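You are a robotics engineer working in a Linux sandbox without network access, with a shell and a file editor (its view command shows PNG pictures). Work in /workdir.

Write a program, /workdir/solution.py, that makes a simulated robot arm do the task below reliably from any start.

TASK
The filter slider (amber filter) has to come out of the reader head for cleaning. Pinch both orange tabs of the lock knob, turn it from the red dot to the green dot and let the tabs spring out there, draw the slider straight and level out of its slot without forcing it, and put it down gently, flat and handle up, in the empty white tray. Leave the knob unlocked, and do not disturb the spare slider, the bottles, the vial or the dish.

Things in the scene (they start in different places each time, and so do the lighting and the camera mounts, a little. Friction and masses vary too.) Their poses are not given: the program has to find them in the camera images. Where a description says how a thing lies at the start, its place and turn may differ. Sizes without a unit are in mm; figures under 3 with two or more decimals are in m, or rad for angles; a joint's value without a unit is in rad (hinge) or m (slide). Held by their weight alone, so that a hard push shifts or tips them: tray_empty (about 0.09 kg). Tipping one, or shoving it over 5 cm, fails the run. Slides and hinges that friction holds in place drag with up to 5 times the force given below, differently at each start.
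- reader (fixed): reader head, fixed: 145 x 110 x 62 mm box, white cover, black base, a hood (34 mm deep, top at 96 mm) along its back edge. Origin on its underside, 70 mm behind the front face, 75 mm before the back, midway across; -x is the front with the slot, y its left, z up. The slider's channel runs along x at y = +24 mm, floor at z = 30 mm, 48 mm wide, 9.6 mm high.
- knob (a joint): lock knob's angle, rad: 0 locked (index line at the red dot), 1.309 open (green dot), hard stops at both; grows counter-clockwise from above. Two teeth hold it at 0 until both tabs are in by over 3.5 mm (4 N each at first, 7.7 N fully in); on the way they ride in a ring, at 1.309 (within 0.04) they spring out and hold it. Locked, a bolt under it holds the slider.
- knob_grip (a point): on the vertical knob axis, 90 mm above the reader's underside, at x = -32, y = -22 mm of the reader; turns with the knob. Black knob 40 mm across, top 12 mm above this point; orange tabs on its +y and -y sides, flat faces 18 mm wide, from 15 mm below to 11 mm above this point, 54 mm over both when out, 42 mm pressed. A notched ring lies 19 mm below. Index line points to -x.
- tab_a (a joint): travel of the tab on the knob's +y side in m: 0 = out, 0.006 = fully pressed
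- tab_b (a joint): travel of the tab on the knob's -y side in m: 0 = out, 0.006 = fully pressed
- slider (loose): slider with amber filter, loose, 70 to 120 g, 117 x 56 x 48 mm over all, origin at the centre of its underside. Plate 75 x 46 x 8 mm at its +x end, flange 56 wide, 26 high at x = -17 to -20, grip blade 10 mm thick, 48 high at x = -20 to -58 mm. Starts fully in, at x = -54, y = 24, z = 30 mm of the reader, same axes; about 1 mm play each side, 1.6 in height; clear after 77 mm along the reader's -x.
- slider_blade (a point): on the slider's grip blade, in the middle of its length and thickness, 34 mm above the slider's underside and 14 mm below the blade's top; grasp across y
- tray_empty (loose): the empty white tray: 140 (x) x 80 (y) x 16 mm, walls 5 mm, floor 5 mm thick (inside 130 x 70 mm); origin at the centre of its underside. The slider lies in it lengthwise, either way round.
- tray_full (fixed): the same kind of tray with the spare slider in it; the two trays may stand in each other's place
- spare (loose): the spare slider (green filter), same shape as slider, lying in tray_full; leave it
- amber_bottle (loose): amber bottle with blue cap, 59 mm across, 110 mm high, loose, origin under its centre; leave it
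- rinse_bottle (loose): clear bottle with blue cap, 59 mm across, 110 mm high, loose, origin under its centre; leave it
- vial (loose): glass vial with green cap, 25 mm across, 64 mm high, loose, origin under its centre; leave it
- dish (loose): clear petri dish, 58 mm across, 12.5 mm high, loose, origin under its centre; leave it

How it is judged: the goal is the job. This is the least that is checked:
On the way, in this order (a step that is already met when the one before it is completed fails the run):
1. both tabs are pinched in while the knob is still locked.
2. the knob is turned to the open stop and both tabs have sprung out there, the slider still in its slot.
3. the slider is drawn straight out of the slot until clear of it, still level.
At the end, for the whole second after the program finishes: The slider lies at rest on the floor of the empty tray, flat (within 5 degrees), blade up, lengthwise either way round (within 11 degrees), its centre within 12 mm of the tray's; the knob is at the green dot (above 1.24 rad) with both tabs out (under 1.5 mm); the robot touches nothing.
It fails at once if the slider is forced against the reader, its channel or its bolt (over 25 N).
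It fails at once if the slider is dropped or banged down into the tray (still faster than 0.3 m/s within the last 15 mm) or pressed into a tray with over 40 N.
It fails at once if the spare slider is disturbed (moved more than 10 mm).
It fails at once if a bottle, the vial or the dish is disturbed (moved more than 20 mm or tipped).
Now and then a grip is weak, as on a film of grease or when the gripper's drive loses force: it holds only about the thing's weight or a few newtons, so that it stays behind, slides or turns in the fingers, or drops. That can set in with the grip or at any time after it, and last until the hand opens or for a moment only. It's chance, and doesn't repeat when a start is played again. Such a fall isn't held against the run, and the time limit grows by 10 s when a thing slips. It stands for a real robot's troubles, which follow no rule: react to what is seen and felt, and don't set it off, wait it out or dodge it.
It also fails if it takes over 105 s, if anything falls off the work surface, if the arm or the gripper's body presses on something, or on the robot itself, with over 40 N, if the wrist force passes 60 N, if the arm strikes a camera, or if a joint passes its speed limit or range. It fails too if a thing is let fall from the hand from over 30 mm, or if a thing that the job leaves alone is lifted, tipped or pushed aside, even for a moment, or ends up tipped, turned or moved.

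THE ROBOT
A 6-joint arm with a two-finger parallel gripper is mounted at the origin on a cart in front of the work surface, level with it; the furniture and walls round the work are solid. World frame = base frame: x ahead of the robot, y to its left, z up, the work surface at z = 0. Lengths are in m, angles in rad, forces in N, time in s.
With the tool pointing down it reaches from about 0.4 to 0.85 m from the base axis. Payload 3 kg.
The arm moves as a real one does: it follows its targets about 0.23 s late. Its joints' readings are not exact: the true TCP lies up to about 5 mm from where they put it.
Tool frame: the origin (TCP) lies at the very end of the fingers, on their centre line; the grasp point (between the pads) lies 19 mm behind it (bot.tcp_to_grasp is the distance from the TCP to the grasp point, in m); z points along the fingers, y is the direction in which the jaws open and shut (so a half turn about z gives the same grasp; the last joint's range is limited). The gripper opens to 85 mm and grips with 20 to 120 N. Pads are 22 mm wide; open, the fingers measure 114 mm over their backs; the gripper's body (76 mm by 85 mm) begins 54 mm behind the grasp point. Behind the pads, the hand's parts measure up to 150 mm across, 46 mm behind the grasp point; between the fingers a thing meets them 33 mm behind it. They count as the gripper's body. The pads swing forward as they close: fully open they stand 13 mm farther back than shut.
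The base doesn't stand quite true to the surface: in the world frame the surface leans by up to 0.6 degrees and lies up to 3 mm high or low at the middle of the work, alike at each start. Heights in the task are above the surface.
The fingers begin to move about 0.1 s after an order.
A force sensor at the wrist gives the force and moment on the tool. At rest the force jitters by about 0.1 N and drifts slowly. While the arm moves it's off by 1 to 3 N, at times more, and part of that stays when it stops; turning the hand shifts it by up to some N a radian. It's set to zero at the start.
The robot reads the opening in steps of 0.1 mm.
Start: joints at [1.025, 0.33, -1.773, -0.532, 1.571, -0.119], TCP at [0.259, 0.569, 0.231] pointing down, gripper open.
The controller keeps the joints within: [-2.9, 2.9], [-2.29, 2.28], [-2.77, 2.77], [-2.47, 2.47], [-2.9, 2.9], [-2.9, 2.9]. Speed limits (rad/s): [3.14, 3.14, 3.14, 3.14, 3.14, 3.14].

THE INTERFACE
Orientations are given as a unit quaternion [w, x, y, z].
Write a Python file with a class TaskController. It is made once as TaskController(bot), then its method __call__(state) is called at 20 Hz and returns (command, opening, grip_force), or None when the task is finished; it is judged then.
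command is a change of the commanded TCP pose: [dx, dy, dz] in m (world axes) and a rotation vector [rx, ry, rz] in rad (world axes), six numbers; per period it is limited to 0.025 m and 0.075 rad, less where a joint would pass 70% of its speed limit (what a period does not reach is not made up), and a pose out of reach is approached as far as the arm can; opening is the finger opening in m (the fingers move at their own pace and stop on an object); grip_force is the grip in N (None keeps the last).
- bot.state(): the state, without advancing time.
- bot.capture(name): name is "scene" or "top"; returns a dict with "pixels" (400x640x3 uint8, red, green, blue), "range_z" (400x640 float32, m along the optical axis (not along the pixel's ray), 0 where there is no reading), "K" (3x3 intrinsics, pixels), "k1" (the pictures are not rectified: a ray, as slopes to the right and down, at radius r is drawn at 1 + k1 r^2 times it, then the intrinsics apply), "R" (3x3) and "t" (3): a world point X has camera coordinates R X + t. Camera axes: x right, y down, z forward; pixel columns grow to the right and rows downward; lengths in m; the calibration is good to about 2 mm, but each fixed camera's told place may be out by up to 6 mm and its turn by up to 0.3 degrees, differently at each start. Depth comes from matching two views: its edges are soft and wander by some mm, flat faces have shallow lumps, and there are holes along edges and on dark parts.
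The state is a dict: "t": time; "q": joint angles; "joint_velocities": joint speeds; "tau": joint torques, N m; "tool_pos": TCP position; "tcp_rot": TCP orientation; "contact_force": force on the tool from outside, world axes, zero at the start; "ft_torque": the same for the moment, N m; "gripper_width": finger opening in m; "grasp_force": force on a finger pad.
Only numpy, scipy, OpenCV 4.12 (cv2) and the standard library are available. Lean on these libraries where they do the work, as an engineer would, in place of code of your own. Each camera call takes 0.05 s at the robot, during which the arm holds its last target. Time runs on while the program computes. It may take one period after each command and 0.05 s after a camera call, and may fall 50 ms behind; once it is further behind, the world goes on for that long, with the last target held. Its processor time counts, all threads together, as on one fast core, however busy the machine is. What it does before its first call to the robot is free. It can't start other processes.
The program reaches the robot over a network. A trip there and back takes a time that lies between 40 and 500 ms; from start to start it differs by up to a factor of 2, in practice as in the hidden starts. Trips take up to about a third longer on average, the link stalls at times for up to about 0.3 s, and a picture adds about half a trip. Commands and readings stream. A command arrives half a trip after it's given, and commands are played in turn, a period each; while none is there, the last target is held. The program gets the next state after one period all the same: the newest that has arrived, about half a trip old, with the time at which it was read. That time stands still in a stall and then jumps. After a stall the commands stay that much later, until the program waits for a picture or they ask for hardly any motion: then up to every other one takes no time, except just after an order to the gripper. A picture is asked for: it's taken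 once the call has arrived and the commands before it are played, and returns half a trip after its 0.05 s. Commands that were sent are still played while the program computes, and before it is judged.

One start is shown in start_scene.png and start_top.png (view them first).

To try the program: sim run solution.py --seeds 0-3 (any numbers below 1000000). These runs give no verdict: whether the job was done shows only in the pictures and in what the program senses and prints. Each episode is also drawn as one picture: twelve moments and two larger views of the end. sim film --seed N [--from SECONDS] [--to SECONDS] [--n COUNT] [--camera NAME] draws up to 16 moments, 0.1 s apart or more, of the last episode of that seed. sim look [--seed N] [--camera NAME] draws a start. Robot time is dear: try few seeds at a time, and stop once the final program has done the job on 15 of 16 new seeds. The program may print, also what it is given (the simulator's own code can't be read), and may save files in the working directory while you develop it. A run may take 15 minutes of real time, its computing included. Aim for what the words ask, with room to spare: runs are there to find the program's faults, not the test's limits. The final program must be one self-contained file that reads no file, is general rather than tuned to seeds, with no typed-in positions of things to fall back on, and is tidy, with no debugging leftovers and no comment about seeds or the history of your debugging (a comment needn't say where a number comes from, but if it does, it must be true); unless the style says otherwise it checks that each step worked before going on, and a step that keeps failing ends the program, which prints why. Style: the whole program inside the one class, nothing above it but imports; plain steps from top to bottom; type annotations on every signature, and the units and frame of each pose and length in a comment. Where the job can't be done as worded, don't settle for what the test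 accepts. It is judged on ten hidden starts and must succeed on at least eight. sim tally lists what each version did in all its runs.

View /workdir/start_scene.png

View /workdir/start_top.png

```bash
cd /workdir; ls -la; sim --help; sim run --help; sim look --help; sim film --help; nproc; python3 -c "import cv2,scipy,numpy;print(cv2.__version__,scipy.__version__,numpy.__version__)"; python3 -c "import matplotlib"
```

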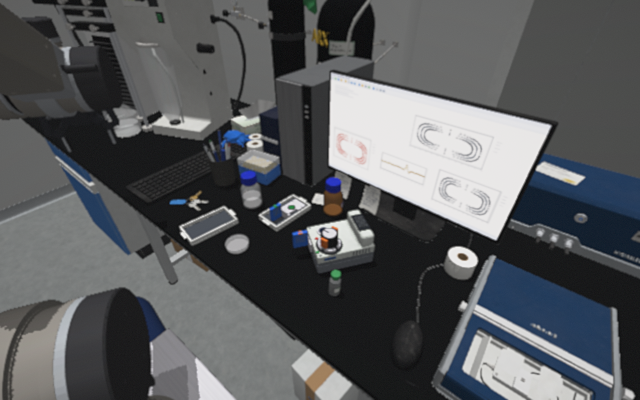

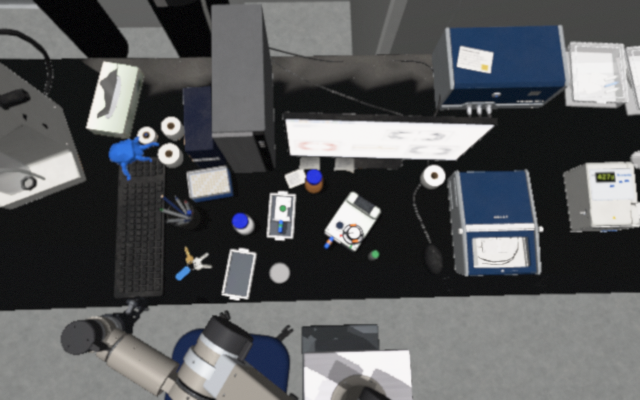

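```text
total 688
drwxr-xr-x  3 agent agent   4096 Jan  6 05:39 .
drwxr-xr-x 23 root  root    4096 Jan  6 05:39 ..
drwxr-xr-x  2 agent agent   4096 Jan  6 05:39 pics
-rw-r--r--  1 agent agent 347129 Jan  1  1970 start_scene.png
-rw-r--r--  1 agent agent 343490 Jan  1  1970 start_top.png
usage: sim [-h] {run,look,film,tally} ...

positional arguments:
  {run,look,film,tally}

options:
  -h, --help            show this help message and exit
usage: sim run [-h] [--seeds SEEDS] [--film] program

positional arguments:
  program

options:
  -h, --help     show this help message and exit
  --seeds SEEDS
  --film
usage: sim look [-h] [--seed SEED] [--camera CAMERA]

options:
  -h, --help       show this help message and exit
  --seed SEED
  --camera CAMERA
usage: sim film [-h] [--seed SEED] [--from START] [--to STOP] [--n N]
                [--camera CAMERA]

options:
  -h, --help       show this help message and exit
  --seed SEED
  --from START
  --to STOP
  --n N
  --camera CAMERA
4
4.12.0 1.16.1 2.3.5
Traceback (most recent call last):
  File "<string>", line 1, in <module>
    import matplotlib
ModuleNotFoundError: No module named 'matplotlib'
```

```bash
cd /workdir; mkdir -p data; cat > grab.py <<'E'
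import numpy as np, pickle, time, os
class TaskController:
    def __init__(s,bot):
        s.bot=bot
    def __call__(s,st):
        b=s.bot
        d={'st':st}
        print(st, b.tcp_to_grasp, [a for a in dir(b) if not a.startswith('_')])
        for n in ('top','scene'):
            d[n]=[]
            for i in range(3):
                d[n].append(b.capture(n)); print(b.state()['t'])
            print({k:v for k,v in d[n][0].items() if k not in('pixels','range_z')})
        fn='data/g_%d.pkl'%int(abs(d['top'][0]['t'][0])*1e7)
        print(fn)
        pickle.dump(d,open(fn,'wb'))
        return None
E
time sim run grab.py --seeds 0-5; ls data pics; sim tally
```

```text
seed 0: ran (5.0 s)
  peaks (forces smoothed over 0.04 s; joint_speed as a share of its limit): {'wrist_N': 0.02, 'joint_speed': 0.0}
  printed:
    {'t': 0.0, 'q': array([ 1.0249152 ,  0.3303769 , -1.77324823, -0.53166614,  1.57080008,
           -0.11904231]), 'joint_velocities': array([ 0.00033468, -0.00033154, -0.0009108 , -0.00072002, -0.00055567,
            0.00025772]), 'tau': array([ 1.01422532e-01, -4.96615016e+01,  2.79270418e+01, -5.64647023e+00,
           -5.41066441e-03,  8.78399726e-03]), 'tool_pos': array([0.25865981, 0.56871334, 0.23074898]), 'tcp_rot': array([ 2.52705335e-04,  8.40831387e-01,  5.41296813e-01, -5.23534319e-04]), 'contact_force': array([0., 0., 0.]), 'ft_torque': array([-8.70385650e-05, -1.22466042e-03,  7.40809822e-04]), 'grasp_force': 0.0, 'gripper_width': 0.085392} 0.0187 ['PlanningError', 'capture', 'state', 'tcp_to_grasp']
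    0.4167
    1.075
    1.6833
    {'K': array([[434.36557221,   0.        , 316.91158409],
           [  0.        , 434.36557221, 206.22389236],
           [  0.        ,   0.        ,   1.        ]]), 'k1': 0.026254071496284784, 'R': array([[ 0.00259355, -0.9999915 , -0.00320584],
           [-0.98291294, -0.00195919, -0.18406064],
           [ 0.1840528 ,  0.00362844, -0.98290966]]), 't': array([0.14286403, 0.61013543, 1.28529586])}
    2.2583
    2.8833
    3.4833
    {'K': array([[309.31556047,   0.        , 320.8597036 ],
           [  0.        , 309.31556047, 194.35831961],
           [  0.        ,   0.        ,   1.        ]]), 'k1': 0.007458527306267291, 'R': array([[ 0.61714552, -0.78633155, -0.02853265],
           [-0.49263406, -0.35785577, -0.79325338],
           [ 0.61354958,  0.50360892, -0.60822279]]), 't': array([-0.26509303,  0.39049708,  0.47045109])}
    data/g_1428640.pkl
seed 1: ran (4.28 s)
  peaks (forces smoothed over 0.04 s; joint_speed as a share of its limit): {'wrist_N': 0.02, 'joint_speed': 0.0}
  printed:
    {'t': 0.0, 'q': array([ 1.0249349 ,  0.33039495, -1.7732757 , -0.53168575,  1.57080565,
           -0.11899021]), 'joint_velocities': array([-0.00029344,  0.00011124, -0.00077683, -0.00037979,  0.0011922 ,
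            0.00105026]), 'tau': array([ 1.06170858e-01, -4.96902147e+01,  2.79378791e+01, -5.64321844e+00,
            1.87857450e-02,  2.04160958e-02]), 'tool_pos': array([0.25864391, 0.56871312, 0.23072851]), 'tcp_rot': array([ 2.55892919e-04,  8.40840151e-01,  5.41283186e-01, -5.36392113e-04]), 'contact_force': array([0., 0., 0.]), 'ft_torque': array([0.01419451, 0.00946246, 0.00534865]), 'grasp_force': 0.0, 'gripper_width': 0.085392} 0.0187 ['PlanningError', 'capture', 'state', 'tcp_to_grasp']
    0.325
    0.8833
    1.3
    {'K': array([[434.36557221,   0.        , 316.91158409],
           [  0.        , 434.36557221, 206.22389236],
           [  0.        ,   0.        ,   1.        ]]), 'k1': 0.026254071496284784, 'R': array([[-0.01909328, -0.99981589, -0.00190368],
           [-0.98695308,  0.01915203, -0.15986502],
           [ 0.15987205, -0.0011735 , -0.98713705]]), 't': array([0.13823894, 0.57463881, 1.29608963])}
    1.825
    2.3083
    2.8417
    {'K': array([[309.31556047,   0.        , 320.8597036 ],
           [  0.        , 309.31556047, 194.35831961],
           [  0.        ,   0.        ,   1.        ]]), 'k1': 0.007458527306267291, 'R': array([[ 0.62368246, -0.78166055, -0.00519417],
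           [-0.47273508, -0.37188395, -0.79888915],
           [ 0.6225285 ,  0.50070862, -0.60145586]]), 't': array([-0.2735413 ,  0.40492421,  0.44742892])}
    data/g_1382389.pkl
seed 2: ran (3.8 s)
  peaks (forces smoothed over 0.04 s; joint_speed as a share of its limit): {'wrist_N': 0.02, 'joint_speed': 0.0}
  printed:
    {'t': 0.0, 'q': array([ 1.02496141,  0.33039562, -1.77326303, -0.53166798,  1.57078422,
           -0.11897441]), 'joint_velocities': array([-4.06707272e-04, -4.55864527e-04,  5.76419496e-04, -1.42627319e-05,
            7.52075697e-04, -4.10172568e-04]), 'tau': array([ 1.01501193e-01, -4.97095160e+01,  2.79261861e+01, -5.64690674e+00,
           -3.42381460e-03, -1.57473589e-02]), 'tool_pos': array([0.25863342, 0.56871816, 0.23073035]), 'tcp_rot': array([ 2.66801349e-04,  8.40837248e-01,  5.41287693e-01, -5.34293801e-04]), 'contact_force': array([0., 0., 0.]), 'ft_torque': array([-0.0002179 ,  0.00206215,  0.00155506]), 'grasp_force': 0.0, 'gripper_width': 0.085392} 0.0187 ['PlanningError', 'capture', 'state', 'tcp_to_grasp']
    0.3
    0.7167
    1.1417
    {'K': array([[434.36557221,   0.        , 316.91158409],
           [  0.        , 434.36557221, 206.22389236],
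           [  0.        ,   0.        ,   1.        ]]), 'k1': 0.026254071496284784, 'R': array([[-0.02898445, -0.9994873 , -0.01360324],
           [-0.98332906,  0.03095456, -0.17918084],
           [ 0.17951006,  0.00818301, -0.9837221 ]]), 't': array([0.15013923, 0.59007181, 1.31393064])}
    1.5333
    1.9667
    2.3583
    {'K': array([[309.31556047,   0.        , 320.8597036 ],
           [  0.        , 309.31556047, 194.35831961],
           [  0.        ,   0.        ,   1.        ]]), 'k1': 0.007458527306267291, 'R': array([[ 6.26425082e-01, -7.79481549e-01,  3.62388617e-04],
           [-4.76983466e-01, -3.83692163e-01, -7.90738324e-01],
           [ 6.16504980e-01,  4.95165466e-01, -6.12154206e-01]]), 't': array([-0.27795327,  0.3844686 ,  0.47830139])}
    data/g_1501392.pkl
seed 3: ran (5.37 s)
  peaks (forces smoothed over 0.04 s; joint_speed as a share of its limit): {'wrist_N': 0.02, 'joint_speed': 0.0}
  printed:
    {'t': 0.0, 'q': array([ 1.0249423 ,  0.33039208, -1.7732827 , -0.53167022,  1.57083216,
           -0.11900059]), 'joint_velocities': array([-5.56292879e-04,  4.04954705e-04,  9.82116811e-05,  1.66546650e-04,
            2.22624106e-05, -1.96868397e-04]), 'tau': array([ 8.31745894e-02, -4.97419440e+01,  2.79212531e+01, -5.62234107e+00,
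            6.90888770e-03, -3.11467747e-03]), 'tool_pos': array([0.25863138, 0.56871293, 0.23072317]), 'tcp_rot': array([ 2.48277818e-04,  8.40835336e-01,  5.41290654e-01, -5.51033478e-04]), 'contact_force': array([0., 0., 0.]), 'ft_torque': array([-0.01117455,  0.00175024,  0.00851864]), 'grasp_force': 0.0, 'gripper_width': 0.085392} 0.0187 ['PlanningError', 'capture', 'state', 'tcp_to_grasp']
    0.4583
    1.175
    1.85
    {'K': array([[434.36557221,   0.        , 316.91158409],
           [  0.        , 434.36557221, 206.22389236],
           [  0.        ,   0.        ,   1.        ]]), 'k1': 0.026254071496284784, 'R': array([[-0.01231547, -0.99987026, -0.01038273],
           [-0.98589025,  0.01387552, -0.16681689],
           [ 0.16693931,  0.00818181, -0.98593322]]), 't': array([0.13960083, 0.58994298, 1.31391428])}
    2.4917
    3.1333
    3.8333
    {'K': array([[309.31556047,   0.        , 320.8597036 ],
           [  0.        , 309.31556047, 194.35831961],
           [  0.        ,   0.        ,   1.        ]]), 'k1': 0.007458527306267291, 'R': array([[ 0.65782407, -0.75288815,  0.02066219],
           [-0.44364111, -0.40950202, -0.79717668],
           [ 0.60864608,  0.51523542, -0.60339242]]), 't': array([-0.28148939,  0.39081065,  0.47053378])}
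    data/g_1396008.pkl
seed 4: ran (5.64 s)
  peaks (forces smoothed over 0.04 s; joint_speed as a share of its limit): {'wrist_N': 0.02, 'joint_speed': 0.0}
  printed:
    {'t': 0.0, 'q': array([ 1.02493954,  0.33039578, -1.77326859, -0.53165443,  1.57080976,
           -0.11900193]), 'joint_velocities': array([-0.0002188 ,  0.00016621, -0.00025955, -0.00074743, -0.00021753,
            0.00047378]), 'tau': array([ 9.76825312e-02, -4.97265052e+01,  2.79211550e+01, -5.63822344e+00,
           -2.30060889e-02, -1.19568325e-02]), 'tool_pos': array([0.25863819, 0.56871104, 0.23072431]), 'tcp_rot': array([ 2.59524416e-04,  8.40835717e-01,  5.41290060e-01, -5.48551927e-04]), 'contact_force': array([0., 0., 0.]), 'ft_torque': array([ 0.00198228, -0.00370752,  0.01734937]), 'grasp_force': 0.0, 'gripper_width': 0.085392} 0.0187 ['PlanningError', 'capture', 'state', 'tcp_to_grasp']
    0.525
    1.2167
    1.8667
    {'K': array([[434.36557221,   0.        , 316.91158409],
           [  0.        , 434.36557221, 206.22389236],
           [  0.        ,   0.        ,   1.        ]]), 'k1': 0.026254071496284784, 'R': array([[-0.03252373, -0.99946806, -0.00240865],
           [-0.98205574,  0.03240485, -0.18578605],
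           [ 0.18576528, -0.00367703, -0.98258727]]), 't': array([0.14204625, 0.60829922, 1.27702387])}
    2.6333
    3.3417
    3.9667
    {'K': array([[309.31556047,   0.        , 320.8597036 ],
           [  0.        , 309.31556047, 194.35831961],
           [  0.        ,   0.        ,   1.        ]]), 'k1': 0.007458527306267291, 'R': array([[ 0.61778985, -0.78634137,  0.00171815],
           [-0.49562333, -0.39108142, -0.77550811],
           [ 0.61048605,  0.47824949, -0.63133526]]), 't': array([-0.27260419,  0.40330964,  0.4745409 ])}
    data/g_1420462.pkl
seed 5: ran (5.03 s)
  peaks (forces smoothed over 0.04 s; joint_speed as a share of its limit): {'wrist_N': 0.02, 'joint_speed': 0.0}
  printed:
    {'t': 0.0, 'q': array([ 1.02494379,  0.3303749 , -1.77327371, -0.53170025,  1.5708135 ,
           -0.11902668]), 'joint_velocities': array([ 0.00012729,  0.00090974, -0.00044402, -0.00115269,  0.00048164,
            0.00024343]), 'tau': array([ 9.98484061e-02, -4.97666369e+01,  2.78992232e+01, -5.62813117e+00,
           -2.88829850e-02,  1.02195646e-02]), 'tool_pos': array([0.2586399 , 0.56872058, 0.23074531]), 'tcp_rot': array([ 2.44360008e-04,  8.40827885e-01,  5.41302260e-01, -5.21683792e-04]), 'contact_force': array([0., 0., 0.]), 'ft_torque': array([-0.01669688, -0.00587248, -0.00142448]), 'grasp_force': 0.0, 'gripper_width': 0.085392} 0.0187 ['PlanningError', 'capture', 'state', 'tcp_to_grasp']
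    0.5083
    1.1083
    1.6917
    {'K': array([[434.36557221,   0.        , 316.91158409],
           [  0.        , 434.36557221, 206.22389236],
           [  0.        ,   0.        ,   1.        ]]), 'k1': 0.026254071496284784, 'R': array([[-0.01961353, -0.99979508, -0.00501116],
           [-0.98135884,  0.02020978, -0.19111878],
           [ 0.19118089,  0.00116923, -0.98155412]]), 't': array([0.14060344, 0.59737516, 1.30728329])}
    2.2667
    2.9083
    3.5167
    {'K': array([[309.31556047,   0.        , 320.8597036 ],
           [  0.        , 309.31556047, 194.35831961],
           [  0.        ,   0.        ,   1.        ]]), 'k1': 0.007458527306267291, 'R': array([[ 0.6056485 , -0.79563104, -0.01269446],
           [-0.46890768, -0.34396097, -0.81352101],
           [ 0.64289617,  0.49866031, -0.58139695]]), 't': array([-0.25863718,  0.41899483,  0.43379947])}
    data/g_1406034.pkl
6 run
data:
g_1382389.pkl
g_1396008.pkl
g_1406034.pkl
g_1420462.pkl
g_1428640.pkl
g_1501392.pkl

pics:
version 1, grab.py: 6 runs, on seeds 0-5; peak wrist force 0 N, highest fall 0 mm, largest shift of a thing to be left alone 0 mm
The program as it stands hasn't run.

real	0m39.438s
user	0m0.051s
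sys	0m0.011s
```

```bash
cd /workdir/data; i=0; for n in 1428640 1382389 1501392 1396008 1420462 1406034; do mv g_$n.pkl s$i.pkl; i=$((i+1)); done; cd ..
cat > v.py <<'E'
import pickle,numpy as np,cv2
D=[pickle.load(open(f'data/s{i}.pkl','rb')) for i in range(6)]
def grid(ims,n): return np.vstack([np.hstack(ims[i:i+n]) for i in range(0,len(ims),n)])
cv2.imwrite('pics/a.png',grid([cv2.resize(d['top'][0]['pixels'][140:320,190:430,::-1],None,fx=3,fy=3,interpolation=cv2.INTER_CUBIC) for d in D],2))
cv2.imwrite('pics/b.png',grid([cv2.resize(d['scene'][0]['pixels'][150:330,160:400,::-1],None,fx=3,fy=3,interpolation=cv2.INTER_CUBIC) for d in D],2))
for d in D:
  for n in('top','scene'):
    c=d[n][0];print(n,-c['R'].T@c['t'], np.std(c['pixels'].astype(float)-d[n][1]['pixels']), np.median(np.abs(c['range_z']-d[n][1]['range_z'])))
E
python3 v.py
```

View /workdir/pics/a.png

View /workdir/pics/b.png

```text
top [0.36277718 0.13939457 1.37608963] 1.446555626177737 0.0044882298
scene [ 0.06732807 -0.30563274  0.58833839] 1.1079611844831674 0.0020737052
top [0.36257247 0.12872895 1.37154589] 1.4882681084261407 0.0044355392
scene [ 0.08348754 -0.28726314  0.59117748] 1.293417806576323 0.0021754503
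top [0.34872269 0.12104493 1.40031456] 1.504135967438857 0.0046042204
scene [ 0.06262687 -0.30598019  0.59690899] 1.289120083812214 0.0021556616
top [0.36399433 0.12064676 1.39529363] 1.4455567969768828 0.004514158
scene [ 0.07216163 -0.29432794  0.60127784] 1.3257791029489088 0.0021759868
top [0.36477691 0.1269545  1.36814304] 1.4836611590797795 0.004490912
scene [ 0.07860117 -0.28358199  0.61283268] 1.03444095726814 0.0020705462
top [0.33906954 0.1269733  1.39804351] 1.450998227460208 0.0046058297
scene [ 0.07422509 -0.27798048  0.58978753] 1.1862972154284663 0.0021846145
```

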